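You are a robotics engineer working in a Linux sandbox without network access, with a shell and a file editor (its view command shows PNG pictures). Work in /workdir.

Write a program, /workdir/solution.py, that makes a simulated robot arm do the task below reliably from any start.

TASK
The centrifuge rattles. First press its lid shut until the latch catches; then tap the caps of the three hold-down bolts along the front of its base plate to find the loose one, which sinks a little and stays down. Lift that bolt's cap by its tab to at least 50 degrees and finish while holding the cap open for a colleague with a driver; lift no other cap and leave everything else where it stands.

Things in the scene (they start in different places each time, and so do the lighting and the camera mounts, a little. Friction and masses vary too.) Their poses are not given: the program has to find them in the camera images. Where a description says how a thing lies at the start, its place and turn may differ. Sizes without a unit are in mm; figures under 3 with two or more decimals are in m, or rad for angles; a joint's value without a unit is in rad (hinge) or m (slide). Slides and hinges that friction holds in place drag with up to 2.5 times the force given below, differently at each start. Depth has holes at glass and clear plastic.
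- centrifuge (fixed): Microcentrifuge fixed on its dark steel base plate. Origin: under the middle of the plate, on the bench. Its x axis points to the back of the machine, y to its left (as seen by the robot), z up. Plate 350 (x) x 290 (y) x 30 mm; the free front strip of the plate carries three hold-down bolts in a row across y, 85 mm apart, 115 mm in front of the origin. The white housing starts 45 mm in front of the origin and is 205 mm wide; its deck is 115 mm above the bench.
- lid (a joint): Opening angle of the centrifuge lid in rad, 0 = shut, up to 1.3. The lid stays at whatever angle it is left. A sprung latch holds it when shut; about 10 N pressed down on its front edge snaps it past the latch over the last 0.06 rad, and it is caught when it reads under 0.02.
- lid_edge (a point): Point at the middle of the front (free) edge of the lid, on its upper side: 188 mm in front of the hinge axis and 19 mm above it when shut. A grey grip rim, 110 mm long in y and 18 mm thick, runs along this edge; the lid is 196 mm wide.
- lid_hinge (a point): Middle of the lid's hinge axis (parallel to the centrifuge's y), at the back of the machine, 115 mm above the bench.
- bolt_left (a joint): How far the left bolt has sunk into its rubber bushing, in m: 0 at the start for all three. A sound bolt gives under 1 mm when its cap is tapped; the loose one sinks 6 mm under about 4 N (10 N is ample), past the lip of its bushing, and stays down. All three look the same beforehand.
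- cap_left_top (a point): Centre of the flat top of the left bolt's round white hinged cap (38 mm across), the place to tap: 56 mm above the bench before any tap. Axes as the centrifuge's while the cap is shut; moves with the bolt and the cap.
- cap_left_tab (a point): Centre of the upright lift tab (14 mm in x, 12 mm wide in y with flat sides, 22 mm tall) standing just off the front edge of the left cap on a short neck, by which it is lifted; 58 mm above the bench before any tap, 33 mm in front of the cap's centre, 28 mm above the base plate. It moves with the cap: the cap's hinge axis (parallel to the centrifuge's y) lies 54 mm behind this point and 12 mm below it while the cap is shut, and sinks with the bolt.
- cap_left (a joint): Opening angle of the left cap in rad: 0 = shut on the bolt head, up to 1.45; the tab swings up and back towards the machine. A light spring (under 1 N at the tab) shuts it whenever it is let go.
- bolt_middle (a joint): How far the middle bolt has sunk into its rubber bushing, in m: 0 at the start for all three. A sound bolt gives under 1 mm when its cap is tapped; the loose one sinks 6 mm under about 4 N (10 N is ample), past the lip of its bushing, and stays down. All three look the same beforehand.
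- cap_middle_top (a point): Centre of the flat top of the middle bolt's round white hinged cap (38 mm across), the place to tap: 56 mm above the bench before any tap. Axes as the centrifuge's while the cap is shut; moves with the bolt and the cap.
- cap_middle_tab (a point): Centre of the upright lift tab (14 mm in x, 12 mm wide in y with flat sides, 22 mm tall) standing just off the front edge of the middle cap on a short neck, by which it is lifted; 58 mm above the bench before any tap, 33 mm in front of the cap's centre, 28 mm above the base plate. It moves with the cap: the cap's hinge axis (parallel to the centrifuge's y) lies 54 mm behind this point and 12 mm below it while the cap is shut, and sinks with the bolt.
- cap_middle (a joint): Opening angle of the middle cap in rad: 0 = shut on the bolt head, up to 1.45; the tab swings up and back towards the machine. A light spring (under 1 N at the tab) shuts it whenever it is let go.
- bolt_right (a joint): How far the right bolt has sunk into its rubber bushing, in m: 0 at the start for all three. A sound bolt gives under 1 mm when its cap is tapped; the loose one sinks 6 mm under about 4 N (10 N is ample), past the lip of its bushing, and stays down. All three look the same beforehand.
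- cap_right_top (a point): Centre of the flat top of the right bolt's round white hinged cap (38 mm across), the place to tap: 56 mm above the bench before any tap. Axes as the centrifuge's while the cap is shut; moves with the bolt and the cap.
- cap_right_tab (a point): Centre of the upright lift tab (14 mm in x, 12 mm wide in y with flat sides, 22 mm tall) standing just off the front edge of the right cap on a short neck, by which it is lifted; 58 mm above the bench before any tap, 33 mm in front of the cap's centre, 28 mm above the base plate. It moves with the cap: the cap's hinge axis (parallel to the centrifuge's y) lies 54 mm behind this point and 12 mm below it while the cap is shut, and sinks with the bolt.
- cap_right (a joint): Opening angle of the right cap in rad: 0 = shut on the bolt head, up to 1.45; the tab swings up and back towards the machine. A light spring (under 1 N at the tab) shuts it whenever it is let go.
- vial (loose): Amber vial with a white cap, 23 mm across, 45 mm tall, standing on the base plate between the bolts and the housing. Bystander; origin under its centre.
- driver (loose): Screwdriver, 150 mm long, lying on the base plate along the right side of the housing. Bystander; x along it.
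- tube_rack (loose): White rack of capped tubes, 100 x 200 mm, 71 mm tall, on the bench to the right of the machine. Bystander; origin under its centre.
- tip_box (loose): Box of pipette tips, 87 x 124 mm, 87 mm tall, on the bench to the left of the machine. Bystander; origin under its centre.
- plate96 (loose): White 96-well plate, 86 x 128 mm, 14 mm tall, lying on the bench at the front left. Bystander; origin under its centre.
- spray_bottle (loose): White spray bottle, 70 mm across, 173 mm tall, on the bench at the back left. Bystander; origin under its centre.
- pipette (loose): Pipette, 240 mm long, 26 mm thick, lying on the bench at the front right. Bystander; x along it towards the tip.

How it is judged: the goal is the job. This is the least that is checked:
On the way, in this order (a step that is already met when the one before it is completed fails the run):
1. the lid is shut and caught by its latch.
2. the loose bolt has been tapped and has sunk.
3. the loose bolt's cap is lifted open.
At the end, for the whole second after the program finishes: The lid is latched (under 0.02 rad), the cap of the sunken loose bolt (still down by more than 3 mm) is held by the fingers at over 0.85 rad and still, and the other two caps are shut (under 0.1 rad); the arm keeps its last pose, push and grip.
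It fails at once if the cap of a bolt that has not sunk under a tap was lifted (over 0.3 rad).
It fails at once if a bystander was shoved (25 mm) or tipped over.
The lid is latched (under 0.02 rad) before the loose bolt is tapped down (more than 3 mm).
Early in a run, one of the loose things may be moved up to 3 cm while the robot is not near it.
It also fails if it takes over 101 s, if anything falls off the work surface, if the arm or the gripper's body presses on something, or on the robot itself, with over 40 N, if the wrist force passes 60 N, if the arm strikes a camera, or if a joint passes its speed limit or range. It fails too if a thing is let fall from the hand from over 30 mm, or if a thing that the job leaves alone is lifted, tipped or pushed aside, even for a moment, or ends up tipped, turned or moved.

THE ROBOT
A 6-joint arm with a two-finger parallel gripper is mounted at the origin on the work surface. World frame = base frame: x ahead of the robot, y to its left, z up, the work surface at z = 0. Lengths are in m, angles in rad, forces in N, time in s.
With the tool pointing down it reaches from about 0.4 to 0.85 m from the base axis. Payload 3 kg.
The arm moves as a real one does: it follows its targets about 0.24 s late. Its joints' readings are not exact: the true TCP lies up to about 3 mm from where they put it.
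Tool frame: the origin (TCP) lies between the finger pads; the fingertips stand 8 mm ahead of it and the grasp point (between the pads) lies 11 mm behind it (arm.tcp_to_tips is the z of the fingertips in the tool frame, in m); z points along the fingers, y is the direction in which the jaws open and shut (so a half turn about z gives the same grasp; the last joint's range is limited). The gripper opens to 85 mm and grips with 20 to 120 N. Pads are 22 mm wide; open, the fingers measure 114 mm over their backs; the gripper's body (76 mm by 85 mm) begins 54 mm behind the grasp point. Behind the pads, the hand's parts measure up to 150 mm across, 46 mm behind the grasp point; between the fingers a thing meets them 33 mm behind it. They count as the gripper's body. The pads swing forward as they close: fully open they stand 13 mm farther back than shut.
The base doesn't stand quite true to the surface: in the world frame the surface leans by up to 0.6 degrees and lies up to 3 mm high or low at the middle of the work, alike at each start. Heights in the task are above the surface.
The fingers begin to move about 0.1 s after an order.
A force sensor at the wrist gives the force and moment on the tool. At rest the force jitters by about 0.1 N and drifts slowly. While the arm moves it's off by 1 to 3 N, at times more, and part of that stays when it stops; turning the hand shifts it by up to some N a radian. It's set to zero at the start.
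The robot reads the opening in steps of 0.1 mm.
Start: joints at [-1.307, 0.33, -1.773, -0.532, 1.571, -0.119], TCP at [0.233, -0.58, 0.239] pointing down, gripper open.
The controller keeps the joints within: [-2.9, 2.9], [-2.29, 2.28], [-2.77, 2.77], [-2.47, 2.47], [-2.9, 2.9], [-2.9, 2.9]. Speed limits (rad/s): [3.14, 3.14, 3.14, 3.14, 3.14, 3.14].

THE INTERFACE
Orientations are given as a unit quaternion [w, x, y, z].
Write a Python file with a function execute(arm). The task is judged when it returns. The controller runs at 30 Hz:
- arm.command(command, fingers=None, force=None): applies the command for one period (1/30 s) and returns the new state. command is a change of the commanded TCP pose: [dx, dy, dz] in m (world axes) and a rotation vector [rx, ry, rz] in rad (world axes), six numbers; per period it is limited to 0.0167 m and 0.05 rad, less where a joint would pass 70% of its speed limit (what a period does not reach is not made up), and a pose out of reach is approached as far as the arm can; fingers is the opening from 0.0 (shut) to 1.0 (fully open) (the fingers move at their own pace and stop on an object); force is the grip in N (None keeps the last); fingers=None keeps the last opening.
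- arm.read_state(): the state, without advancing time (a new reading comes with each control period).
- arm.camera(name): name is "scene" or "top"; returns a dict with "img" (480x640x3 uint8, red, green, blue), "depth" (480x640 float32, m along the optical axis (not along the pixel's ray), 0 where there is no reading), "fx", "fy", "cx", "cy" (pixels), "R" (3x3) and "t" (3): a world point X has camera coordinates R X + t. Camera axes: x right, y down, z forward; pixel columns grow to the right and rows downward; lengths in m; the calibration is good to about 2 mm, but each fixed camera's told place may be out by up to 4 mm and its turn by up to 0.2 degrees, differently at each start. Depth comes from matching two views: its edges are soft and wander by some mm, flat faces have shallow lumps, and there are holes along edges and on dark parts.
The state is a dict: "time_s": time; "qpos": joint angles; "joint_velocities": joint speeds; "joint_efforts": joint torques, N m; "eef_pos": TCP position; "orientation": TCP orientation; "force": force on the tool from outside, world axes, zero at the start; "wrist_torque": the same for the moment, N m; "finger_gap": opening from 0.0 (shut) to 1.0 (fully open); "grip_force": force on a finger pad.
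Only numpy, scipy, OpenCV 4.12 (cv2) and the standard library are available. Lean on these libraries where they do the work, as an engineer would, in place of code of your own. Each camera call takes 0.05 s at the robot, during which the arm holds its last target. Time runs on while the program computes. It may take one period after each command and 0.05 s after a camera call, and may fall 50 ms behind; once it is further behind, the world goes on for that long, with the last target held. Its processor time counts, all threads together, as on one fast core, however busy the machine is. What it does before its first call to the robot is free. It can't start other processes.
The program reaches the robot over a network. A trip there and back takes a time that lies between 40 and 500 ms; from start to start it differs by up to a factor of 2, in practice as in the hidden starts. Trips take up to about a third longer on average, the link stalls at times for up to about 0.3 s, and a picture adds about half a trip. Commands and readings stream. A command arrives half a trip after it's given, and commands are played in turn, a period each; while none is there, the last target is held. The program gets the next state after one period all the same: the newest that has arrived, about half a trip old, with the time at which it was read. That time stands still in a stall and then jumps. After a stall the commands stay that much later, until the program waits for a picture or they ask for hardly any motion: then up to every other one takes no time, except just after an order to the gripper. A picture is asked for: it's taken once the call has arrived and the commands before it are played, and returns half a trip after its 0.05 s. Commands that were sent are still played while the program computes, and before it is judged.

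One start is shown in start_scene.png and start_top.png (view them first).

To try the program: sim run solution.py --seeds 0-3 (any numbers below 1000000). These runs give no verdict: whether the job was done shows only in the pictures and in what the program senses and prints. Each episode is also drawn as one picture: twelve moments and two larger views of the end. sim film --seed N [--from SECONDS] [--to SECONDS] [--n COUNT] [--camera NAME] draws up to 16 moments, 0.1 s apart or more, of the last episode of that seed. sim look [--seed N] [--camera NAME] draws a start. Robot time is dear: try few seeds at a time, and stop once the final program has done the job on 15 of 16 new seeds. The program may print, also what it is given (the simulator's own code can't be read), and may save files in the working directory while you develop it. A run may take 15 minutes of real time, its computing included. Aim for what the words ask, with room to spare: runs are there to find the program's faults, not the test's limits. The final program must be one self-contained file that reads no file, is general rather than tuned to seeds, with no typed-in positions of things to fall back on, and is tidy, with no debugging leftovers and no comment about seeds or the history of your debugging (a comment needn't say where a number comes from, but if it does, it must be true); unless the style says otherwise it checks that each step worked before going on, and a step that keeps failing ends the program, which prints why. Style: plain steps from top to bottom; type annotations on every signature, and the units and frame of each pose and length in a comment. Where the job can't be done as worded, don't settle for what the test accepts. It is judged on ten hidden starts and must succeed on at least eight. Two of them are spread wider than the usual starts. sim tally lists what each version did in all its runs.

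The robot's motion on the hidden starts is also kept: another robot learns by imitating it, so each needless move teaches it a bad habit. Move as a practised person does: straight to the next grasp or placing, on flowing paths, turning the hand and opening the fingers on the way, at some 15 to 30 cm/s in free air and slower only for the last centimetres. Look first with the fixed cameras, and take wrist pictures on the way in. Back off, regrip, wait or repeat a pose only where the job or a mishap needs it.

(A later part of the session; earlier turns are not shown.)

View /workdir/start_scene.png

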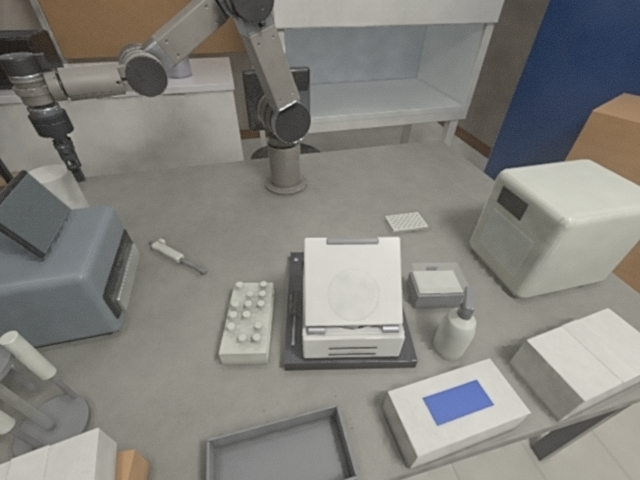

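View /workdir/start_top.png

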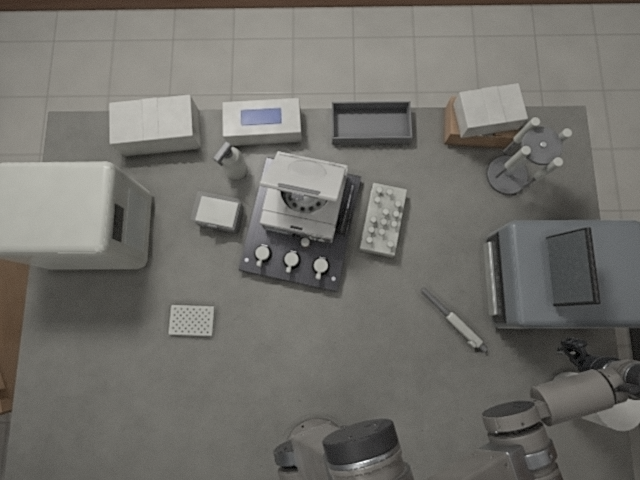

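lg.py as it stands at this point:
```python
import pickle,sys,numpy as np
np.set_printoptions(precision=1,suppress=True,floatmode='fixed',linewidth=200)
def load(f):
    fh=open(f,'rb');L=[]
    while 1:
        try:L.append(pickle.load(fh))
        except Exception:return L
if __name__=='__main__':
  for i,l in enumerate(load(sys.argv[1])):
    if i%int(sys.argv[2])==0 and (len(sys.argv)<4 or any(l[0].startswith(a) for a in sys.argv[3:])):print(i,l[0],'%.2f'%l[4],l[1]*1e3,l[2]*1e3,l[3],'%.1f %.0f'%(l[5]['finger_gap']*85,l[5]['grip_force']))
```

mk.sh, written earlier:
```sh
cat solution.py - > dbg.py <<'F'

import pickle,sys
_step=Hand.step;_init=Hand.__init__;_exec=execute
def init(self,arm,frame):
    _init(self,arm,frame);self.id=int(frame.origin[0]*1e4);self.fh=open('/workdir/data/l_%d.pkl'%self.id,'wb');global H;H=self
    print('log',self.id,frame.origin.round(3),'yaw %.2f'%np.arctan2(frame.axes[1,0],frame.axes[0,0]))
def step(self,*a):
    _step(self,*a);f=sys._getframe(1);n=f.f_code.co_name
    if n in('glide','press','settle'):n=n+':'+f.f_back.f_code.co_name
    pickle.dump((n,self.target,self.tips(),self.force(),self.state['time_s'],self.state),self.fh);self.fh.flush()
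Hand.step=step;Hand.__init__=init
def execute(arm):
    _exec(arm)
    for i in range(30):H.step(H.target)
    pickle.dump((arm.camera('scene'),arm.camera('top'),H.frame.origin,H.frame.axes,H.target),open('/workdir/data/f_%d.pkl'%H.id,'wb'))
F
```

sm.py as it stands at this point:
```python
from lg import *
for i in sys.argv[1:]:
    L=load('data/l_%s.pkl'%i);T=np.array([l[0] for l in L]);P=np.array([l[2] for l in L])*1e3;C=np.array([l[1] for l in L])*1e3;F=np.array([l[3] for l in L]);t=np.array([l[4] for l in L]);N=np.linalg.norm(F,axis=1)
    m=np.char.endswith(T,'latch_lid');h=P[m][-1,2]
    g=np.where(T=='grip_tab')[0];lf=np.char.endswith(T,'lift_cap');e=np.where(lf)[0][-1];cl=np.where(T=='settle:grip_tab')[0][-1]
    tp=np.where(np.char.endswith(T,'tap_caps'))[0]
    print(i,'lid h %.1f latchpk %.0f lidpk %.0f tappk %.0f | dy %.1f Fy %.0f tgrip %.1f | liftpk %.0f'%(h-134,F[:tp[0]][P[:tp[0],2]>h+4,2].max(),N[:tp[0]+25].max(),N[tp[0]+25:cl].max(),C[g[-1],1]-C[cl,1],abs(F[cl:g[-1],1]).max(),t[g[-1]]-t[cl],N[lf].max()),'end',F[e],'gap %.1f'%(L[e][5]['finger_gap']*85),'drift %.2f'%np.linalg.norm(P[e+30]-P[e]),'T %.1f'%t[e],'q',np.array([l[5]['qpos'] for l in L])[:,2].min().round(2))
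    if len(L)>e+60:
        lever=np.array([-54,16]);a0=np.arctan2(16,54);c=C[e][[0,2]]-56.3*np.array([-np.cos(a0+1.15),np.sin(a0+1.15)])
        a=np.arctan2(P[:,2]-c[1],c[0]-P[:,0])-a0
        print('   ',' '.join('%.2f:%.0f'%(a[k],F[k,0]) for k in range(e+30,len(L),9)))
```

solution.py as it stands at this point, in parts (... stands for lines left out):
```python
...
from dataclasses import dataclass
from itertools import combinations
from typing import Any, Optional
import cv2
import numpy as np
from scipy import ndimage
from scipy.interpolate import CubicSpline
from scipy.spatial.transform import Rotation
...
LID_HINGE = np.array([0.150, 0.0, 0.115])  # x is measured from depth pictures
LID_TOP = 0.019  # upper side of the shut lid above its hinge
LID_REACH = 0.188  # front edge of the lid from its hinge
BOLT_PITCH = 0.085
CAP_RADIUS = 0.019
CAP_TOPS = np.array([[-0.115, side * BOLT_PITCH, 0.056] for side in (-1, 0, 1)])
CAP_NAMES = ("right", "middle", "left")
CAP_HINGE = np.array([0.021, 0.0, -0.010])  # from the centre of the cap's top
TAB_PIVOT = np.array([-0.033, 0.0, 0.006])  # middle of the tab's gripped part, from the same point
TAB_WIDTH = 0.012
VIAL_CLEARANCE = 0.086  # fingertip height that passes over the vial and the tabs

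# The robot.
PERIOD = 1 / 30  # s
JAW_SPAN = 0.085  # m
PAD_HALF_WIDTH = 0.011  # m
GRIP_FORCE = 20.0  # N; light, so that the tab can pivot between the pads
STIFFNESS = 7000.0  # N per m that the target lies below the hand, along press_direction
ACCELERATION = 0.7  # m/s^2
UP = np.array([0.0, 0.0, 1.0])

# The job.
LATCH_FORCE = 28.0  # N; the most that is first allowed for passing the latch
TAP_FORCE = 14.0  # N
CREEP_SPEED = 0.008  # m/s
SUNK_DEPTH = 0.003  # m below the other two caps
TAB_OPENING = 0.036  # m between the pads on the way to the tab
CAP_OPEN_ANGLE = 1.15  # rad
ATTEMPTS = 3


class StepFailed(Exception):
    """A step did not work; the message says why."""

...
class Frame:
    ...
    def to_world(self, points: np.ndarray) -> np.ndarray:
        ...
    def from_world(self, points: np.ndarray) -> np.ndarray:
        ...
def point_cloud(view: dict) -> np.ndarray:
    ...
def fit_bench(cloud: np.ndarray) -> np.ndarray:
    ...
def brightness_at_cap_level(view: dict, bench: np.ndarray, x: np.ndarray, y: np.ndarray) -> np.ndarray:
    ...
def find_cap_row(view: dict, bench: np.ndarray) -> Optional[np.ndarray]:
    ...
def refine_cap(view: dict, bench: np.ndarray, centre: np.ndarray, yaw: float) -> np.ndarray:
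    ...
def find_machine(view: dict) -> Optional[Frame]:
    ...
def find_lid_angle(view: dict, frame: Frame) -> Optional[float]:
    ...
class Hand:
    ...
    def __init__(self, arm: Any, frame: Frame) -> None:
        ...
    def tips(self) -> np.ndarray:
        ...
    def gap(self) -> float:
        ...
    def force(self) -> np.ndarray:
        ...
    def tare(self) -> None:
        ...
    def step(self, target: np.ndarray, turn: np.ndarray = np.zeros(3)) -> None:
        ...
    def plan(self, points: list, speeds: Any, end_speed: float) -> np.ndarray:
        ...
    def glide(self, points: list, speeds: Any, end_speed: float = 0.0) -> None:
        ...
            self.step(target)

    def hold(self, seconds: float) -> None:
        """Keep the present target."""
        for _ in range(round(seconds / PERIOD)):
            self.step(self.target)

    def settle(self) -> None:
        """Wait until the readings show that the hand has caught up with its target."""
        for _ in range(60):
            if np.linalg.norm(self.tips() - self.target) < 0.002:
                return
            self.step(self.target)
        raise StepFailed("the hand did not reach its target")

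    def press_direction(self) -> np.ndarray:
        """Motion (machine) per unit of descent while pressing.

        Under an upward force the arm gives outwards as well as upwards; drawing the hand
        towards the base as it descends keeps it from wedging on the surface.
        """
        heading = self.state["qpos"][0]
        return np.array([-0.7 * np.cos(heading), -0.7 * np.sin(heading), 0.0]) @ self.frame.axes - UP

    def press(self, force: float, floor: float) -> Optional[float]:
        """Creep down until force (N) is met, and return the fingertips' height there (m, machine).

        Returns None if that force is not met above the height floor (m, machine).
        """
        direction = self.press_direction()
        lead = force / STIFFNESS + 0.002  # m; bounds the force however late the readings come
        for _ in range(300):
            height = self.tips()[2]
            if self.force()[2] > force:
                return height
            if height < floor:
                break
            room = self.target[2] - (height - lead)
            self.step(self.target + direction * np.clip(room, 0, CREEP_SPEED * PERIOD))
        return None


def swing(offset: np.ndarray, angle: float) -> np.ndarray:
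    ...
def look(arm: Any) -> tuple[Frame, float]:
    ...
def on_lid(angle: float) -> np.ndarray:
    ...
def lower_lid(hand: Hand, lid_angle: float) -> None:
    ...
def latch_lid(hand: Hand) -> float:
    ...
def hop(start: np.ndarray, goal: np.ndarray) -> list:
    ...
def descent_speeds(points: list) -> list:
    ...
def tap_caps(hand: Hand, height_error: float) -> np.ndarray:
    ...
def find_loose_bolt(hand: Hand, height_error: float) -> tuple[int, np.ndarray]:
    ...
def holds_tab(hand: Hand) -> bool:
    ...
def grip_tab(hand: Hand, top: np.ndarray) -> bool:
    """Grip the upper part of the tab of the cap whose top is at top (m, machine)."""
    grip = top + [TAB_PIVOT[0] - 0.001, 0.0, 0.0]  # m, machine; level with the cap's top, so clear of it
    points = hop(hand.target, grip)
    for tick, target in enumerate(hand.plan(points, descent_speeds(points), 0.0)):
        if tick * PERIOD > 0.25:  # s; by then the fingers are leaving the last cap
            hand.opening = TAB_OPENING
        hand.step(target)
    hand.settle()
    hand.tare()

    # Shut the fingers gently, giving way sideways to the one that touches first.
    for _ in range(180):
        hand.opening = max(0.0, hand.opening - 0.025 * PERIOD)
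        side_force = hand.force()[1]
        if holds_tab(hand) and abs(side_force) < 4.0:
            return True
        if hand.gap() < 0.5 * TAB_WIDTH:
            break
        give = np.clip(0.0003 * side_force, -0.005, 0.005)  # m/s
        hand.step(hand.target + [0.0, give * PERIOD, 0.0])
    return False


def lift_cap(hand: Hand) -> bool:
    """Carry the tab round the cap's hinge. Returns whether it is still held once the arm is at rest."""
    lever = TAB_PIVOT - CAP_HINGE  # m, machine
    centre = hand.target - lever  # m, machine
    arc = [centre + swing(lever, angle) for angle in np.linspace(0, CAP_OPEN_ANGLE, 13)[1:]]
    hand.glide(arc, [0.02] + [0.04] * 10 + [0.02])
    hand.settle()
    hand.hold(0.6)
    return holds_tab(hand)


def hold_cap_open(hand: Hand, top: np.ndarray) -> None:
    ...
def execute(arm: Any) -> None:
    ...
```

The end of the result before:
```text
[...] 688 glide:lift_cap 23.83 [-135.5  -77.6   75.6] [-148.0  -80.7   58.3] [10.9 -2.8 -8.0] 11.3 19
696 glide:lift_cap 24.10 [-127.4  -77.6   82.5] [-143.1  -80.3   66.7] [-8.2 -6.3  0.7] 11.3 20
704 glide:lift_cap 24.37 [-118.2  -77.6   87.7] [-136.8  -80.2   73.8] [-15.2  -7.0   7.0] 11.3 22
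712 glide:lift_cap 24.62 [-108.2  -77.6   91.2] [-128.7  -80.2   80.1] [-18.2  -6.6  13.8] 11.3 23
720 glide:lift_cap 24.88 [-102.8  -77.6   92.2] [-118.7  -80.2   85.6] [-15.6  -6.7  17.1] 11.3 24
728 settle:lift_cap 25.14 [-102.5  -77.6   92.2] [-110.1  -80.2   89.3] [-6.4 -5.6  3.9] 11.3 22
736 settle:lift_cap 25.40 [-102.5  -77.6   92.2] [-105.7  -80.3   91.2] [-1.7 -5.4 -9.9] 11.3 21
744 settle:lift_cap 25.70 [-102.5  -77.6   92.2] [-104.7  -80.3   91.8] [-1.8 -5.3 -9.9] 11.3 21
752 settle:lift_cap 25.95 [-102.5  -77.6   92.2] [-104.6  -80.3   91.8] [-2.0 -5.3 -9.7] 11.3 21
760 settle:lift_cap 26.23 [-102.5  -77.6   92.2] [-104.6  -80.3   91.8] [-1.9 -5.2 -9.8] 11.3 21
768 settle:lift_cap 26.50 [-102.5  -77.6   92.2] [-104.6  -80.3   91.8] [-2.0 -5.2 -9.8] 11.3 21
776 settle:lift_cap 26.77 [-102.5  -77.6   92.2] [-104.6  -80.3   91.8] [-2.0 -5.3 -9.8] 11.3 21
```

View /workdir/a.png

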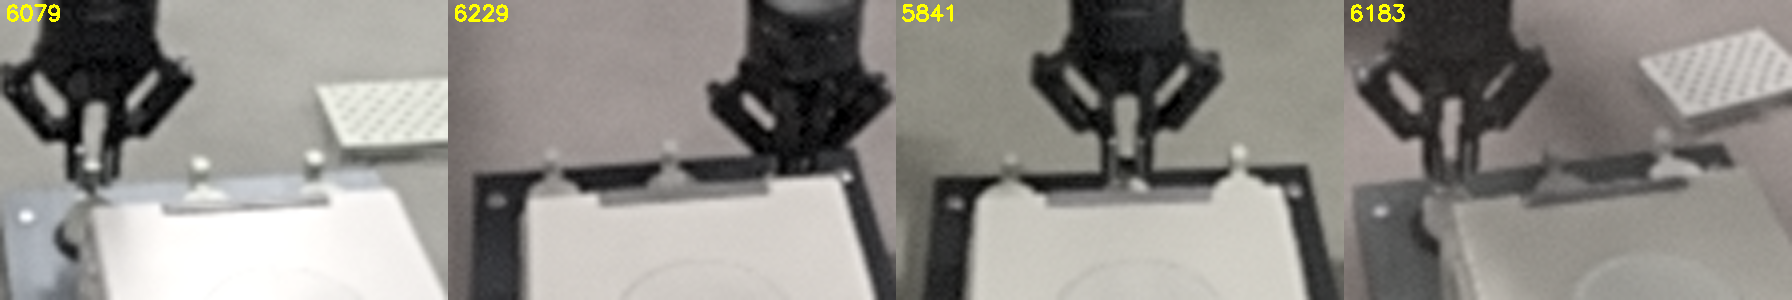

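```bash
cd /workdir; cat > jq.py <<'E'
from lg import *
def ik(p):
    r=np.sqrt(p[0]**2+p[1]**2-.074**2);q1=np.arctan2(p[1],p[0])-np.arctan2(.074,r)
    x=r-.232;z=p[2]+.219-.276;d=np.hypot(x,z)
    q3=-np.arccos((d*d-.362**2-.315**2)/(2*.362*.315));q2=np.arctan2(x,z)-np.arccos((.362**2+d*d-.315**2)/(2*.362*d))
    return np.array([q1,q2,q3,np.pi/2-q2+q3])
i=sys.argv[1];L=load('data/l_%s.pkl'%i);_,_,O,A,_=pickle.load(open('data/f_%s.pkl'%i,'rb'))
for k in range(int(sys.argv[2]),int(sys.argv[3]),int(sys.argv[4])):
    l=L[k];print(k,l[0],ik(O+A@(l[1]+[0,0,.008]))*1e3,l[5]['qpos'][:4]*1e3,l[5]['joint_efforts'][:4],l[3])
E
python3 jq.py 6079 690 900 6; python3 jq.py 6229 400 520 8;python3 jq.py 5841 630 770 6
```

```text
690 grip_tab [  -21.6   512.9 -2515.5 -1457.5] [  -25.0   510.0 -2516.0 -1455.4] [-10.6  -2.2  -5.4 -13.7] [ -8.0 -15.9   5.8]
696 grip_tab [  -23.4   512.8 -2516.3 -1458.3] [  -26.2   510.0 -2516.5 -1455.5] [-12.6  -2.9  -5.7 -14.7] [-4.7 -9.9  5.3]
702 grip_tab [  -24.4   512.7 -2516.7 -1458.6] [  -27.5   510.0 -2517.4 -1457.1] [-15.3  -3.7  -5.8 -13.3] [-4.8 -3.0  4.6]
708 glide:lift_cap [  -24.8   497.1 -2512.9 -1439.2] [  -29.2   510.0 -2518.1 -1458.0] [-16.5  -5.4  -6.3 -13.1] [-4.1 -0.1  4.1]
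714 glide:lift_cap [  -25.7   472.6 -2504.7 -1406.5] [  -29.9   510.0 -2518.5 -1458.5] [-17.9 -10.2  -6.7 -12.7] [-3.3  3.1  3.9]
720 glide:lift_cap [  -27.1   445.0 -2490.7 -1364.9] [  -30.5   510.0 -2518.5 -1458.5] [-18.6 -48.8  -3.3  -3.6] [-4.8  4.3  4.5]
726 glide:lift_cap [  -28.7   422.6 -2473.5 -1325.3] [  -31.9   492.8 -2517.5 -1437.7] [-16.8 -59.6  14.2   5.4] [ 21.3   8.0 -10.0]
732 glide:lift_cap [  -30.5   405.9 -2453.6 -1288.7] [  -32.7   468.7 -2509.1 -1401.8] [-18.3 -60.9  20.8   3.1] [11.3  8.1 -9.0]
738 glide:lift_cap [  -32.5   395.1 -2431.5 -1255.8] [  -33.6   445.0 -2497.1 -1363.1] [-19.8 -60.5  27.2   1.6] [-0.7  7.6 -4.2]
744 glide:lift_cap [  -34.5   390.1 -2407.8 -1227.2] [  -34.5   428.5 -2485.0 -1332.8] [-20.6 -58.8  31.9   0.8] [-13.2   5.5   3.4]
750 glide:lift_cap [  -36.5   390.7 -2383.2 -1203.0] [  -36.4   408.5 -2460.4 -1288.5] [-21.0 -54.8  33.5   1.3] [-18.8   4.5  11.4]
756 glide:lift_cap [  -37.8   393.6 -2367.9 -1190.7] [  -38.1   399.0 -2439.4 -1259.5] [-20.7 -51.8  32.5   2.3] [-21.8   3.4  19.0]
762 settle:lift_cap [  -38.4   395.6 -2360.5 -1185.2] [  -40.0   394.7 -2416.6 -1234.1] [-20.2 -49.7  31.0   3.2] [-20.1   2.8  22.9]
768 settle:lift_cap [  -38.4   395.6 -2360.5 -1185.2] [  -41.6   394.4 -2398.3 -1216.9] [-19.6 -45.1  29.2   3.5] [-17.3   3.1  23.0]
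774 settle:lift_cap [  -38.4   395.6 -2360.5 -1185.2] [  -43.1   394.4 -2381.4 -1201.6] [-18.9 -30.4  29.7   2.2] [-9.6  3.1 10.7]
780 settle:lift_cap [  -38.4   395.6 -2360.5 -1185.2] [  -43.8   394.4 -2373.9 -1194.7] [-18.7 -23.7  30.6   1.3] [-6.4  3.7  3.1]
786 settle:lift_cap [  -38.4   395.6 -2360.5 -1185.2] [  -44.0   394.4 -2372.2 -1193.1] [-18.7 -22.4  31.0   1.1] [-5.8  3.9  1.3]
792 settle:lift_cap [  -38.4   395.6 -2360.5 -1185.2] [  -44.0   394.5 -2372.0 -1192.8] [-18.7 -22.2  31.1   1.1] [-6.1  3.8  1.2]
798 settle:lift_cap [  -38.4   395.6 -2360.5 -1185.2] [  -44.0   394.5 -2371.9 -1192.7] [-18.7 -22.1  31.2   1.0] [-6.1  3.9  1.4]
804 settle:lift_cap [  -38.4   395.6 -2360.5 -1185.2] [  -44.0   394.5 -2371.9 -1192.7] [-18.7 -22.1  31.2   1.0] [-6.2  3.9  1.3]
810 settle:lift_cap [  -38.4   395.6 -2360.5 -1185.2] [  -44.0   394.4 -2371.9 -1192.7] [-18.7 -22.1  31.2   1.1] [-6.2  3.9  1.4]
816 settle:lift_cap [  -38.4   395.6 -2360.5 -1185.2] [  -44.0   394.4 -2371.9 -1192.7] [-18.7 -22.1  31.2   1.0] [-6.1  3.8  1.2]
822 execute [  -38.4   395.6 -2360.5 -1185.2] [  -44.0   394.5 -2371.9 -1192.7] [-18.7 -22.1  31.2   1.0] [-6.2  3.8  1.3]
828 execute [  -38.4   395.6 -2360.5 -1185.2] [  -44.0   394.5 -2371.9 -1192.7] [-18.7 -22.1  31.2   1.0] [-6.1  3.9  1.3]
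834 execute [  -38.4   395.6 -2360.5 -1185.2] [  -44.0   394.5 -2371.9 -1192.7] [-18.7 -22.1  31.2   1.0] [-6.2  3.9  1.3]
840 execute [  -38.4   395.6 -2360.5 -1185.2] [  -44.0   394.5 -2371.9 -1192.7] [-18.7 -22.1  31.2   1.0] [-6.1  3.8  1.3]
846 execute [  -38.4   395.6 -2360.5 -1185.2] [  -44.0   394.4 -2371.9 -1192.7] [-18.7 -22.1  31.2   1.0] [-6.0  3.9  1.3]
852 execute [  -38.4   395.7 -2359.9 -1184.8] [  -44.0   394.4 -2371.9 -1192.7] [-18.7 -22.1  31.2   1.0] [-6.1  3.9  1.3]
858 execute [  -38.7   396.7 -2356.7 -1182.6] [  -44.0   394.4 -2371.9 -1192.7] [-18.7 -22.1  31.2   1.0] [-6.1  3.9  1.4]
864 execute [  -38.9   397.8 -2353.5 -1180.5] [  -44.0   394.5 -2371.9 -1192.7] [-18.8 -21.5  32.0   1.3] [-6.1  3.9  1.3]
870 execute [  -39.2   399.0 -2350.3 -1178.5] [  -44.0   394.5 -2369.8 -1190.9] [-19.5 -16.4  31.7   0.7] [-5.7  3.0 -0.6]
876 execute [  -39.4   400.2 -2347.1 -1176.5] [  -44.0   394.5 -2367.4 -1188.8] [-20.5 -11.7  33.7   0.6] [-4.4  2.3 -4.5]
882 execute [  -39.7   401.5 -2343.9 -1174.6] [  -45.1   394.5 -2359.1 -1182.3] [-18.3  -6.4  33.6  -0.5] [-3.1  3.7 -9.2]
888 execute [  -39.9   402.9 -2340.7 -1172.7] [  -45.6   395.3 -2353.3 -1178.9] [-18.3  -6.0  33.3  -0.1] [-3.9  3.6 -6.5]
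894 execute [  -40.2   404.3 -2337.5 -1171.0] [  -45.9   397.0 -2348.5 -1176.5] [-18.2  -5.1  32.9   0.2] [-4.7  3.2 -4.0]
400 glide:tap_caps [    3.4   474.5 -2265.9 -1169.5] [ -135.4   476.2 -2324.4 -1231.6] [ 17.9 -63.2  31.0   2.8] [-0.9 -0.6 -0.7]
408 glide:tap_caps [   15.6   537.7 -2264.1 -1231.0] [  -64.7   439.6 -2296.2 -1168.7] [ 16.8 -30.1  29.8   1.1] [-0.7 -0.4 -0.9]
416 press:tap_caps [   15.1   557.5 -2265.1 -1251.7] [   -5.0   486.8 -2274.2 -1194.0] [ 14.7  -4.4  28.6 -13.6] [-0.2 -0.2 -0.7]
424 press:tap_caps [   15.1   557.5 -2265.1 -1251.7] [    9.1   536.2 -2270.1 -1240.2] [ 15.1  -6.9  27.9 -13.5] [-0.2 -0.4 -0.6]
432 press:tap_caps [   15.2   561.0 -2268.2 -1258.4] [   10.6   554.2 -2269.9 -1258.6] [ 15.2  -7.4  27.5 -13.3] [ 0.2 -0.4 -0.5]
440 press:tap_caps [   15.3   566.3 -2272.8 -1268.3] [   10.8   557.1 -2269.9 -1262.0] [ 15.2  -6.9  25.8 -13.4] [ 0.1 -0.4 -0.3]
448 press:tap_caps [   15.4   567.3 -2273.7 -1270.2] [   10.9   561.2 -2269.9 -1269.7] [ 15.0  -5.6   6.8 -13.4] [-4.7 -1.2  4.3]
456 press:tap_caps [   15.4   568.2 -2274.5 -1272.0] [   11.1   565.5 -2270.0 -1277.8] [ 15.0  -5.9  -5.5 -13.3] [-5.7 -1.5  5.3]
464 press:tap_caps [   15.4   569.0 -2275.2 -1273.4] [   11.1   566.9 -2271.4 -1281.8] [ 15.2  -4.1  -5.2 -11.9] [-1.3 -1.2  7.0]
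472 press:tap_caps [   15.4   569.7 -2275.8 -1274.7] [   11.1   567.9 -2272.1 -1283.9] [ 15.3  -4.1  -6.0 -11.6] [ 0.7 -0.7  6.1]
480 press:tap_caps [   15.4   569.9 -2275.9 -1275.0] [   11.1   568.6 -2272.5 -1285.5] [ 15.3  -3.8  -6.4 -11.3] [ 1.3 -0.8  6.3]
488 press:tap_caps [   15.5   570.5 -2276.4 -1276.1] [   11.1   569.1 -2272.8 -1286.5] [ 15.4  -4.0  -6.9 -11.2] [ 2.9 -0.5  5.5]
496 press:tap_caps [   15.5   570.7 -2276.6 -1276.4] [   11.1   569.5 -2273.1 -1287.5] [ 15.4  -3.6  -7.2 -11.0] [ 3.1 -0.4  6.0]
504 press:tap_caps [   15.5   570.9 -2276.7 -1276.8] [   11.1   569.9 -2273.3 -1288.4] [ 15.4  -3.4  -7.5 -10.8] [ 3.5 -0.5  6.5]
512 press:tap_caps [   15.5   570.9 -2276.8 -1276.9] [   11.1   570.1 -2273.4 -1288.8] [ 15.4  -3.2  -7.7 -10.7] [ 3.6 -0.5  6.7]
630 grip_tab [ -186.1   508.9 -2560.1 -1498.3] [ -193.8   505.4 -2562.2 -1497.7] [-15.1  -0.9  -7.9 -13.3] [-7.0 24.8  4.7]
636 grip_tab [ -183.7   509.0 -2559.6 -1497.8] [ -193.8   505.4 -2562.2 -1497.7] [-13.3  -0.9  -7.6 -13.2] [-7.0 24.8  4.9]
642 grip_tab [ -181.4   509.0 -2559.1 -1497.3] [ -193.8   505.4 -2562.2 -1497.7] [ -5.4  -0.7  -6.2 -12.6] [-7.0 24.7  4.8]
648 grip_tab [ -179.1   509.0 -2558.6 -1496.9] [ -193.8   505.4 -2562.2 -1497.7] [  1.8  -0.4  -4.7 -12.0] [-7.0 24.8  4.8]
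654 grip_tab [ -176.8   509.1 -2558.1 -1496.4] [ -193.8   505.4 -2562.2 -1497.7] [  7.5  -0.2  -3.5 -11.5] [-6.8 24.8  4.8]
660 grip_tab [ -174.5   509.1 -2557.6 -1495.9] [ -191.9   505.4 -2562.2 -1497.7] [  9.1   0.1  -1.4 -10.6] [-3.4 16.2  3.2]
666 grip_tab [ -172.6   509.1 -2557.2 -1495.5] [ -190.6   505.4 -2562.2 -1497.7] [ 11.7   0.4   0.0 -10.0] [-1.0  9.9  2.1]
672 grip_tab [ -171.5   509.1 -2556.9 -1495.3] [ -189.0   505.4 -2562.1 -1497.8] [13.2  0.6  1.6 -9.3] [2.6 6.4 0.9]
678 glide:lift_cap [ -171.0   504.4 -2555.8 -1489.3] [ -187.1   505.4 -2562.1 -1497.8] [14.9  0.9  3.4 -8.6] [ 6.4  2.7 -0.3]
684 glide:lift_cap [ -171.1   486.4 -2551.3 -1466.9] [ -186.0   505.4 -2562.1 -1497.8] [16.0  1.1  4.4 -8.1] [ 9.2  0.4 -1.0]
690 glide:lift_cap [ -171.1   455.4 -2540.0 -1424.6] [ -185.5   505.4 -2562.1 -1497.8] [ 16.5 -10.5   6.3  -5.4] [10.4 -0.7 -1.6]
696 glide:lift_cap [ -171.2   427.2 -2524.5 -1380.9] [ -185.4   502.8 -2561.6 -1492.5] [ 17.0 -56.4  11.9   6.1] [20.2 -0.7 -4.0]
702 glide:lift_cap [ -171.2   404.9 -2505.8 -1339.9] [ -185.3   483.3 -2556.2 -1464.0] [ 17.1 -60.3  17.3   3.7] [16.5 -0.4 -8.7]
708 glide:lift_cap [ -171.2   388.8 -2484.5 -1302.5] [ -185.3   458.7 -2547.4 -1427.5] [ 17.1 -60.4  23.4   2.1] [ 5.4  0.8 -7.2]
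714 glide:lift_cap [ -171.2   378.9 -2461.2 -1269.3] [ -181.9   428.4 -2530.2 -1380.5] [ 16.9 -58.7  30.4   0.7] [-9.3 -4.4  0.8]
720 glide:lift_cap [ -171.2   375.2 -2436.5 -1240.9] [ -181.4   411.3 -2516.1 -1350.0] [ 17.5 -58.2  30.9   0.9] [-9.7 -5.6  1.9]
726 glide:lift_cap [ -171.1   376.9 -2412.6 -1218.7] [ -181.2   391.6 -2490.8 -1305.8] [ 17.3 -55.7  31.5   1.4] [-11.8  -5.6   6.6]
732 glide:lift_cap [ -171.1   379.7 -2399.7 -1208.7] [ -181.1   381.5 -2466.3 -1272.4] [ 17.1 -53.4  31.0   2.1] [-13.1  -5.9  11.9]
738 settle:lift_cap [ -171.1   380.6 -2396.4 -1206.2] [ -181.0   378.3 -2448.6 -1252.5] [ 17.1 -52.3  30.2   2.6] [-12.0  -5.2  13.6]
744 settle:lift_cap [ -171.1   380.6 -2396.4 -1206.2] [ -180.9   377.9 -2421.4 -1226.2] [ 17.1 -43.1  29.8   2.0] [-7.7 -4.7  7.2]
750 settle:lift_cap [ -171.1   380.6 -2396.4 -1206.2] [ -180.9   377.9 -2408.7 -1213.9] [ 17.2 -31.4  31.6   0.2] [-3.2 -4.1 -4.3]
756 settle:lift_cap [ -171.1   380.6 -2396.4 -1206.2] [ -180.9   377.9 -2405.0 -1210.5] [ 17.2 -28.7  32.0   0.0] [-2.7 -4.0 -5.9]
762 settle:lift_cap [ -171.1   380.6 -2396.4 -1206.2] [ -180.9   377.9 -2404.2 -1209.9] [ 17.2 -28.2  32.1   0.0] [-2.9 -4.1 -5.9]
768 settle:lift_cap [ -171.1   380.6 -2396.4 -1206.2] [ -180.9   377.9 -2404.0 -1209.6] [ 17.2 -28.0  32.2  -0.0] [-3.1 -4.0 -5.9]
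```

```bash
cd /workdir; python3 - <<'E'
s=open('solution.py').read()
a=s.index("    def settle(self)");b=s.index("    def press_direction")
s=s[:a]+'''    def settle(self, near: float) -> None:
        """Wait until the hand is within near (m) of its target or has come to rest close to it."""
        anchor, since = self.tips(), self.state["time_s"]  # m, machine; s
        for _ in range(120):
            error = np.linalg.norm(self.tips() - self.target)
            if np.linalg.norm(self.tips() - anchor) > 0.0002:
                anchor, since = self.tips(), self.state["time_s"]
            if error < near or (error < STICTION and self.state["time_s"] - since > 0.25):
                return
            self.step(self.target)
        raise StepFailed("the hand did not reach its target")

'''+s[b:]
s=s.replace("ACCELERATION = 0.7","STICTION = 0.008  # m; joint friction can stop the hand this far from its target\nACCELERATION = 0.7")
s=s.replace("CREEP_SPEED = 0.008  # m/s","CREEP_SPEED = 0.008  # m/s\nCRAWL_SPEED = 0.002  # m/s; once the target is well ahead of the hand")
s=s.replace("# m; bounds the force however late the readings come","# m; the readings come late, so the target slows beyond this").replace("force / STIFFNESS + 0.002","force / STIFFNESS + 0.0015")
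s=s.replace("np.clip(room, 0, CREEP_SPEED * PERIOD)","np.clip(room, CRAWL_SPEED * PERIOD, CREEP_SPEED * PERIOD)")
s=s.replace("    hand.settle()\n    hand.tare()","    hand.settle(0.004)\n    hand.tare()").replace("    hand.settle()\n    hand.hold(0.6)","    hand.settle(0.0)")
s=s.replace("abs(side_force) < 4.0","abs(side_force) < 8.0").replace("np.clip(0.0003 * side_force, -0.005, 0.005)","np.clip(0.0004 * side_force, -0.007, 0.007)")
s=s.replace("hand.glide(arc, [0.02] + [0.04] * 10 + [0.02])","hand.glide(arc, [0.025] + [0.05] * 11)")
s=s.replace("CAP_OPEN_ANGLE = 1.15","CAP_OPEN_ANGLE = 1.2")
open('solution.py','w').write(s)
s=open('mk.sh').read()
s=s.replace("1.62,.003","1.95,.004").replace("            H.step(c+swing(lever,a))","            H.step(c+swing(lever,a))\n            if H.force()[0]<-22:break")
s=s.replace("Hand.step=step;","""_fl=find_lid_angle
def find_lid_angle(v,f):
    global SC;SC=v;a=_fl(v,f);print('lid %.2f'%a);return a
_fm=find_machine
def find_machine(v):
    global TP;TP=v;return _fm(v)
Hand.step=step;""").replace("    if PROBE:","    pickle.dump((SC,TP),open('/workdir/data/s_%d.pkl'%H.id,'wb'))\n    if PROBE:")
open('mk.sh','w').write(s)
s=open('sm.py').read().replace('1.15','1.2').replace("C[g[-1],1]-C[cl,1]","P[e,1]-C[cl,1]").replace("len(L),9","len(L),7")
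open('sm.py','w').write(s)
E
sh mk.sh 1; sim run dbg.py --seeds 2-7 | tee o.txt; python3 sm.py $(awk '/ log /{print $2}' o.txt)
```

```text
seed 2: ran (34.34 s)
  peaks (forces smoothed over 0.04 s; joint_speed as a share of its limit): {'wrist_N': 38.6, 'joint_speed': 0.22}
  printed:
    lid 0.78
    log 6229 [ 0.623 -0.015  0.   ] yaw -0.11
    Tapped heights of the right, middle and left cap (mm): [56.2 56.2 50.3]
    Done: the lid is latched and the cap of the loose left bolt is held open.
seed 3: ran (34.68 s, 0.23 s of it while the program computed)
  peaks (forces smoothed over 0.04 s; joint_speed as a share of its limit): {'wrist_N': 41.55, 'joint_speed': 0.25}
  printed:
    lid 0.84
    log 5841 [ 0.584 -0.033 -0.001] yaw -0.17
    Tapped heights of the right, middle and left cap (mm): [56.5 50.8 57. ]
    Done: the lid is latched and the cap of the loose middle bolt is held open.
seed 4: ran (35.03 s, 0.33 s of it while the program computed)
  peaks (forces smoothed over 0.04 s; joint_speed as a share of its limit): {'wrist_N': 42.13, 'joint_speed': 0.22}
  printed:
    lid 0.62
    log 6183 [ 0.618  0.113 -0.   ] yaw -0.05
    Tapped heights of the right, middle and left cap (mm): [51.4 57.6 57.5]
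    Done: the lid is latched and the cap of the loose right bolt is held open.
seed 5: ran (35.28 s, 0.07 s of it while the program computed)
  peaks (forces smoothed over 0.04 s; joint_speed as a share of its limit): {'wrist_N': 60.01, 'joint_speed': 0.21}
  printed:
    lid 0.83
    log 6484 [ 0.648  0.069 -0.002] yaw -0.30
    Tapped heights of the right, middle and left cap (mm): [58.6 58.6 52.6]
    Done: the lid is latched and the cap of the loose left bolt is held open.
seed 6: stopped at 33.04 s: the force at the wrist passed 60 N (33.04 s)
  peaks (forces smoothed over 0.04 s; joint_speed as a share of its limit): {'wrist_N': 60.08, 'joint_speed': 0.25}
  printed:
    lid 0.60
    log 5710 [ 0.571  0.03  -0.001] yaw 0.01
    Tapped heights of the right, middle and left cap (mm): [57.  57.3 51.6]
    Done: the lid is latched and the cap of the loose left bolt is held open.
seed 7: stopped at 37.73 s: the force at the wrist passed 60 N (37.73 s)
  peaks (forces smoothed over 0.04 s; joint_speed as a share of its limit): {'wrist_N': 60.12, 'joint_speed': 0.26}
  printed:
    lid 0.88
    log 6026 [0.603 0.109 0.004] yaw -0.41
    Tapped heights of the right, middle and left cap (mm): [47.9 54.  53.9]
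    Done: the lid is latched and the cap of the loose right bolt is held open.
seed 2 drawn, picture: /workdir/pics/film_22_2.png
seed 3 drawn, picture: /workdir/pics/film_22_3.png
seed 4 drawn, picture: /workdir/pics/film_22_4.png
seed 5 drawn, picture: /workdir/pics/film_22_5.png
seed 6 drawn, picture: /workdir/pics/film_22_6.png
seed 7 drawn, picture: /workdir/pics/film_22_7.png
6 run
6229 lid h 0.4 latchpk 16 lidpk 23 tappk 30 | dy 2.3 Fy 9 tgrip 1.5 | liftpk 26 end [-2.4 -7.9 -9.7] gap 11.3 drift 0.00 T 25.3 q -2.39
    1.14:-2 1.14:-2 1.14:-2 1.17:-3 1.19:-3 1.22:-3 1.25:-3 1.28:-4 1.31:-4 1.34:-4 1.37:-4 1.39:-4 1.42:-4 1.45:-4 1.48:-4 1.49:-4 1.53:-4 1.55:-6 1.57:-9 1.59:-12 1.62:-15 1.65:-18 1.67:-20
5841 lid h 1.2 latchpk 21 lidpk 33 tappk 37 | dy 5.0 Fy 24 tgrip 2.5 | liftpk 22 end [-3.2 -4.3 -5.9] gap 11.3 drift 0.01 T 25.5 q -2.56
    1.16:-3 1.16:-3 1.16:-3 1.18:-3 1.21:-3 1.24:-4 1.27:-4 1.30:-4 1.33:-4 1.36:-4 1.39:-4 1.41:-4 1.44:-4 1.47:-4 1.50:-4 1.53:-4 1.56:-4 1.58:-7 1.60:-10 1.63:-13 1.66:-16 1.69:-19 1.71:-21
6183 lid h 2.0 latchpk 19 lidpk 34 tappk 24 | dy 4.9 Fy 25 tgrip 2.3 | liftpk 25 end [-3.4 -6.6 -5.7] gap 11.3 drift 0.02 T 26.3 q -2.47
    1.17:-3 1.17:-3 1.18:-3 1.21:-4 1.23:-5 1.26:-5 1.29:-5 1.32:-5 1.35:-5 1.38:-5 1.41:-5 1.44:-5 1.47:-4 1.49:-4 1.52:-4 1.54:-4 1.58:-5 1.60:-8 1.63:-11 1.65:-14 1.68:-17 1.70:-19 1.73:-22
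6484 lid h 2.9 latchpk 21 lidpk 35 tappk 27 | dy 5.1 Fy 13 tgrip 2.4 | liftpk 43 end [ -4.1 -20.6  -2.6] gap 11.3 drift 0.01 T 26.4 q -2.31
    1.09:-4 1.09:-4 1.09:-4 1.11:-4 1.15:-5 1.18:-6 1.21:-6 1.24:-6 1.28:-5 1.31:-6 1.33:-5 1.37:-5 1.40:-5 1.43:-4 1.45:-4 1.49:-3 1.52:-3 1.55:-2 1.58:-2 1.61:-2 1.63:-5 1.67:-8 1.69:-11 1.72:-13 1.74:-15 1.77:-18 1.80:-20
5710 lid h 2.0 latchpk 21 lidpk 39 tappk 30 | dy 6.9 Fy 19 tgrip 2.1 | liftpk 34 end [ -3.3 -20.7  -4.4] gap 11.3 drift 0.01 T 24.7 q -2.57
    1.11:-3 1.11:-3 1.11:-3 1.14:-3 1.18:-5 1.20:-5 1.24:-5 1.26:-5 1.30:-5 1.33:-5 1.36:-5 1.39:-5 1.42:-5 1.45:-4 1.48:-4 1.51:-3 1.53:-3 1.57:-3 1.60:-3 1.63:-6 1.65:-8 1.68:-11 1.70:-14 1.73:-16 1.76:-18 1.78:-19 1.81:-21
6026 lid h -1.8 latchpk 18 lidpk 23 tappk 34 | dy 8.4 Fy 30 tgrip 2.7 | liftpk 42 end [ -5.9 -22.3   5.1] gap 11.3 drift 0.00 T 29.2 q -2.55
    1.13:-6 1.13:-6 1.13:-6 1.15:-5 1.18:-3 1.21:-2 1.24:-4 1.27:-4 1.29:-5 1.33:-4 1.36:-4 1.39:-5 1.42:-5 1.45:-4 1.48:-4 1.52:-3 1.55:-3 1.58:-2 1.60:-2 1.63:-5 1.66:-7 1.69:-10 1.71:-12 1.74:-14 1.77:-16 1.79:-17 1.82:-19
```

```bash
cd /workdir; cat > yy.py <<'E'
from lg import *
import solution as S,glob
for f in sorted(glob.glob('data/s_*.pkl')):
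    i=f[7:-4];L=load('data/l_%s.pkl'%i);sc,tp=pickle.load(open(f,'rb'));fr=S.find_machine(tp);a=S.find_lid_angle(sc,fr)
    cl=[k for k,l in enumerate(L) if l[0]=='settle:grip_tab'][-1]
    for l in L[cl+3:]:
        if abs(l[3][1])>3 or l[5]['finger_gap']*85<12:break
    e=np.sign(l[3][1])*(l[5]['finger_gap']*85-11.3)/2+ (l[2][1]-L[cl][1][1])*1e3
    out=[]
    for v in(sc,tp):
        P=fr.from_world(S.point_cloud(v));x,y,z=(P-S.LID_HINGE).T;r=np.hypot(x,z)
        h=x*np.sin(a)+z*np.cos(a)-.019
        m=(abs(h)<.012)&(r>.06)&(r<.18)&(x<0)&(abs(y)<.12)
        out+=[np.percentile(y[m],[3,97]).mean()*1e3]
    P=fr.from_world(S.point_cloud(sc));b=P[(abs(P[:,1])<.08)&(P[:,2]>.05)&(P[:,2]<.095)&(P[:,0]>.145)&(P[:,0]<.2)]
    g=[k for k,l in enumerate(L) if l[0]=='grip_tab'][-1]
    print(i,'true e %.1f'%e,'scene,top',np.array(out),'back x %.1f'%(np.median(b[:,0])*1e3),'cmd dy %.1f meas %.1f'%((L[g][1][1]-L[cl][1][1])*1e3,(L[g][2][1]-L[cl][1][1])*1e3))
E
python3 yy.py; python3 lg.py data/l_6026.pkl 4 grip glide:lift settle:lift | tail -45
```

```text
5710 true e 4.0 scene,top [-0.3 -1.0] back x 171.9 cmd dy 5.4 meas 3.6
5841 true e 4.3 scene,top [ 1.9 -3.0] back x 170.1 cmd dy 8.6 meas 3.7
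6026 true e 5.0 scene,top [ 2.4 -4.6] back x 170.4 cmd dy 10.4 meas 4.5
6183 true e 3.3 scene,top [-1.8 -2.3] back x 171.9 cmd dy 8.3 meas 3.2
6229 true e 0.4 scene,top [ 0.3 -0.5] back x 163.3 cmd dy 0.4 meas 0.4
6484 true e 2.0 scene,top [-0.3 -3.3] back x 170.1 cmd dy 4.9 meas 1.5
648 grip_tab 22.62 [-149.0  -84.8   59.6] [-127.2   34.3   88.3] [ 0.5 -0.1  0.5] 36.0 0
652 grip_tab 22.73 [-149.1  -85.5   54.3] [-131.8   12.4   90.9] [ 0.4  0.6 -0.9] 36.0 0
656 grip_tab 22.88 [-149.0  -85.1   49.3] [-137.1  -16.0   90.9] [-1.0  1.2 -0.1] 36.0 0
680 grip_tab 23.68 [-149.0  -85.0   48.9] [-148.9  -83.7   51.6] [ 0.2 -0.3  0.1] 36.0 0
684 grip_tab 23.81 [-149.0  -85.0   48.9] [-148.8  -84.7   50.4] [ 0.3  0.2 -0.0] 36.0 0
688 grip_tab 23.95 [-149.0  -85.0   48.9] [-148.7  -85.3   49.8] [ 0.0 -0.0 -0.2] 36.0 0
692 grip_tab 24.02 [-149.0  -85.0   48.9] [-148.7  -85.4   49.7] [-0.1 -0.0 -0.2] 36.0 0
696 grip_tab 24.22 [-149.0  -85.0   48.9] [-148.8  -85.4   49.5] [-0.0 -0.1 -0.0] 32.7 0
700 grip_tab 24.32 [-149.0  -85.0   48.9] [-148.8  -85.3   49.5] [-0.2 -0.0  0.0] 30.3 0
704 grip_tab 24.49 [-149.0  -85.0   48.9] [-148.8  -85.3   49.5] [-0.2 -0.1 -0.2] 25.7 0
708 grip_tab 24.57 [-149.0  -85.0   48.9] [-148.8  -85.3   49.5] [-0.2 -0.1 -0.2] 23.7 0
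712 grip_tab 24.75 [-149.0  -84.9   48.9] [-149.0  -84.4   49.7] [ 3.8  8.9 -1.3] 19.5 5
716 grip_tab 24.88 [-149.0  -84.2   48.9] [-149.1  -83.6   50.0] [ 7.3 17.2 -2.6] 16.3 9
720 grip_tab 24.99 [-149.0  -83.3   48.9] [-149.2  -83.1   50.1] [10.0 23.8 -3.1] 14.0 12
724 grip_tab 25.16 [-149.0  -82.4   48.9] [-149.3  -82.4   50.4] [14.0 30.2 -4.6] 11.5 20
728 grip_tab 25.28 [-149.0  -81.4   48.9] [-149.3  -82.4   50.4] [13.9 30.1 -4.5] 11.5 20
732 grip_tab 25.42 [-149.0  -80.5   48.9] [-149.3  -82.4   50.4] [14.0 30.1 -4.6] 11.5 20
736 grip_tab 25.53 [-149.0  -79.6   48.9] [-149.3  -82.4   50.4] [13.9 30.1 -4.4] 11.5 20
740 grip_tab 25.70 [-149.0  -78.6   48.9] [-149.3  -82.4   50.4] [13.9 30.1 -4.4] 11.5 20
744 grip_tab 25.82 [-149.0  -77.7   48.9] [-149.3  -82.4   50.4] [13.9 30.1 -4.5] 11.5 20
748 grip_tab 25.94 [-149.0  -76.8   48.9] [-149.0  -81.8   50.6] [ 7.0 24.0 -3.5] 11.4 19
752 grip_tab 26.07 [-149.0  -75.8   48.9] [-148.9  -81.3   50.8] [ 5.7 16.5 -3.9] 11.4 19
756 grip_tab 26.22 [-149.0  -75.1   48.9] [-149.2  -80.7   50.2] [ 6.7 10.2 -3.5] 11.4 19
760 grip_tab 26.32 [-149.0  -74.6   48.9] [-149.1  -80.5   50.0] [ 5.1  7.3 -2.3] 11.4 19
764 glide:lift_cap 26.49 [-148.1  -74.6   51.6] [-149.1  -80.1   49.8] [3.1 2.3 0.1] 11.4 20
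768 glide:lift_cap 26.62 [-146.8  -74.6   55.0] [-149.2  -79.4   49.3] [-3.3 -4.8  6.0] 11.4 20
772 glide:lift_cap 26.75 [-143.9  -74.6   60.9] [-149.2  -78.9   49.1] [ -6.5 -11.9   8.5] 11.4 21
776 glide:lift_cap 26.89 [-140.2  -74.6   66.5] [-149.4  -78.7   48.6] [ -6.9 -13.6  11.2] 11.4 21
780 glide:lift_cap 27.00 [-136.0  -74.6   71.5] [-149.5  -78.8   48.1] [ -5.8 -11.2  13.5] 11.4 21
784 glide:lift_cap 27.15 [-131.2  -74.6   76.1] [-149.0  -78.7   50.3] [  2.8 -12.3  -2.1] 11.3 19
788 glide:lift_cap 27.24 [-125.9  -74.6   80.0] [-148.2  -78.4   52.9] [  3.5 -14.1  -5.8] 11.3 19
792 glide:lift_cap 27.43 [-120.1  -74.6   83.3] [-145.4  -77.6   59.2] [  0.3 -18.8  -4.8] 11.3 20
796 glide:lift_cap 27.55 [-114.0  -74.6   85.9] [-142.4  -77.5   63.5] [ -8.2 -21.3   0.2] 11.3 20
800 glide:lift_cap 27.65 [-107.7  -74.6   87.8] [-139.5  -77.4   66.8] [-14.5 -22.0   5.4] 11.3 21
804 glide:lift_cap 27.78 [-101.2  -74.6   88.9] [-134.7  -77.2   71.2] [-19.9 -23.3  12.9] 11.3 22
808 settle:lift_cap 27.95 [-99.7 -74.6  89.0] [-127.6  -76.9   76.0] [-21.0 -24.4  17.9] 11.3 23
812 settle:lift_cap 28.03 [-99.7 -74.6  89.0] [-123.8  -76.8   78.1] [-21.5 -24.9  22.6] 11.3 24
816 settle:lift_cap 28.16 [-99.7 -74.6  89.0] [-117.6  -76.6   80.9] [-19.7 -26.3  25.6] 11.3 25
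820 settle:lift_cap 28.32 [-99.7 -74.6  89.0] [-109.6  -76.4   83.7] [-14.0 -25.1  23.8] 11.3 25
824 settle:lift_cap 28.48 [-99.7 -74.6  89.0] [-105.1  -76.5   85.2] [ -8.4 -24.3  12.3] 11.3 24
828 settle:lift_cap 28.59 [-99.7 -74.6  89.0] [-103.8  -76.6   85.5] [ -7.2 -22.9   8.3] 11.3 23
832 settle:lift_cap 28.73 [-99.7 -74.6  89.0] [-103.2  -76.6   85.7] [ -6.3 -22.7   6.5] 11.3 23
836 settle:lift_cap 28.89 [-99.7 -74.6  89.0] [-103.1  -76.6   85.8] [ -6.6 -22.6   6.3] 11.3 23
840 settle:lift_cap 29.02 [-99.7 -74.6  89.0] [-103.0  -76.6   85.8] [ -6.0 -22.6   5.6] 11.3 23
844 settle:lift_cap 29.15 [-99.7 -74.6  89.0] [-103.0  -76.6   85.8] [ -5.9 -22.4   5.2] 11.3 23
```

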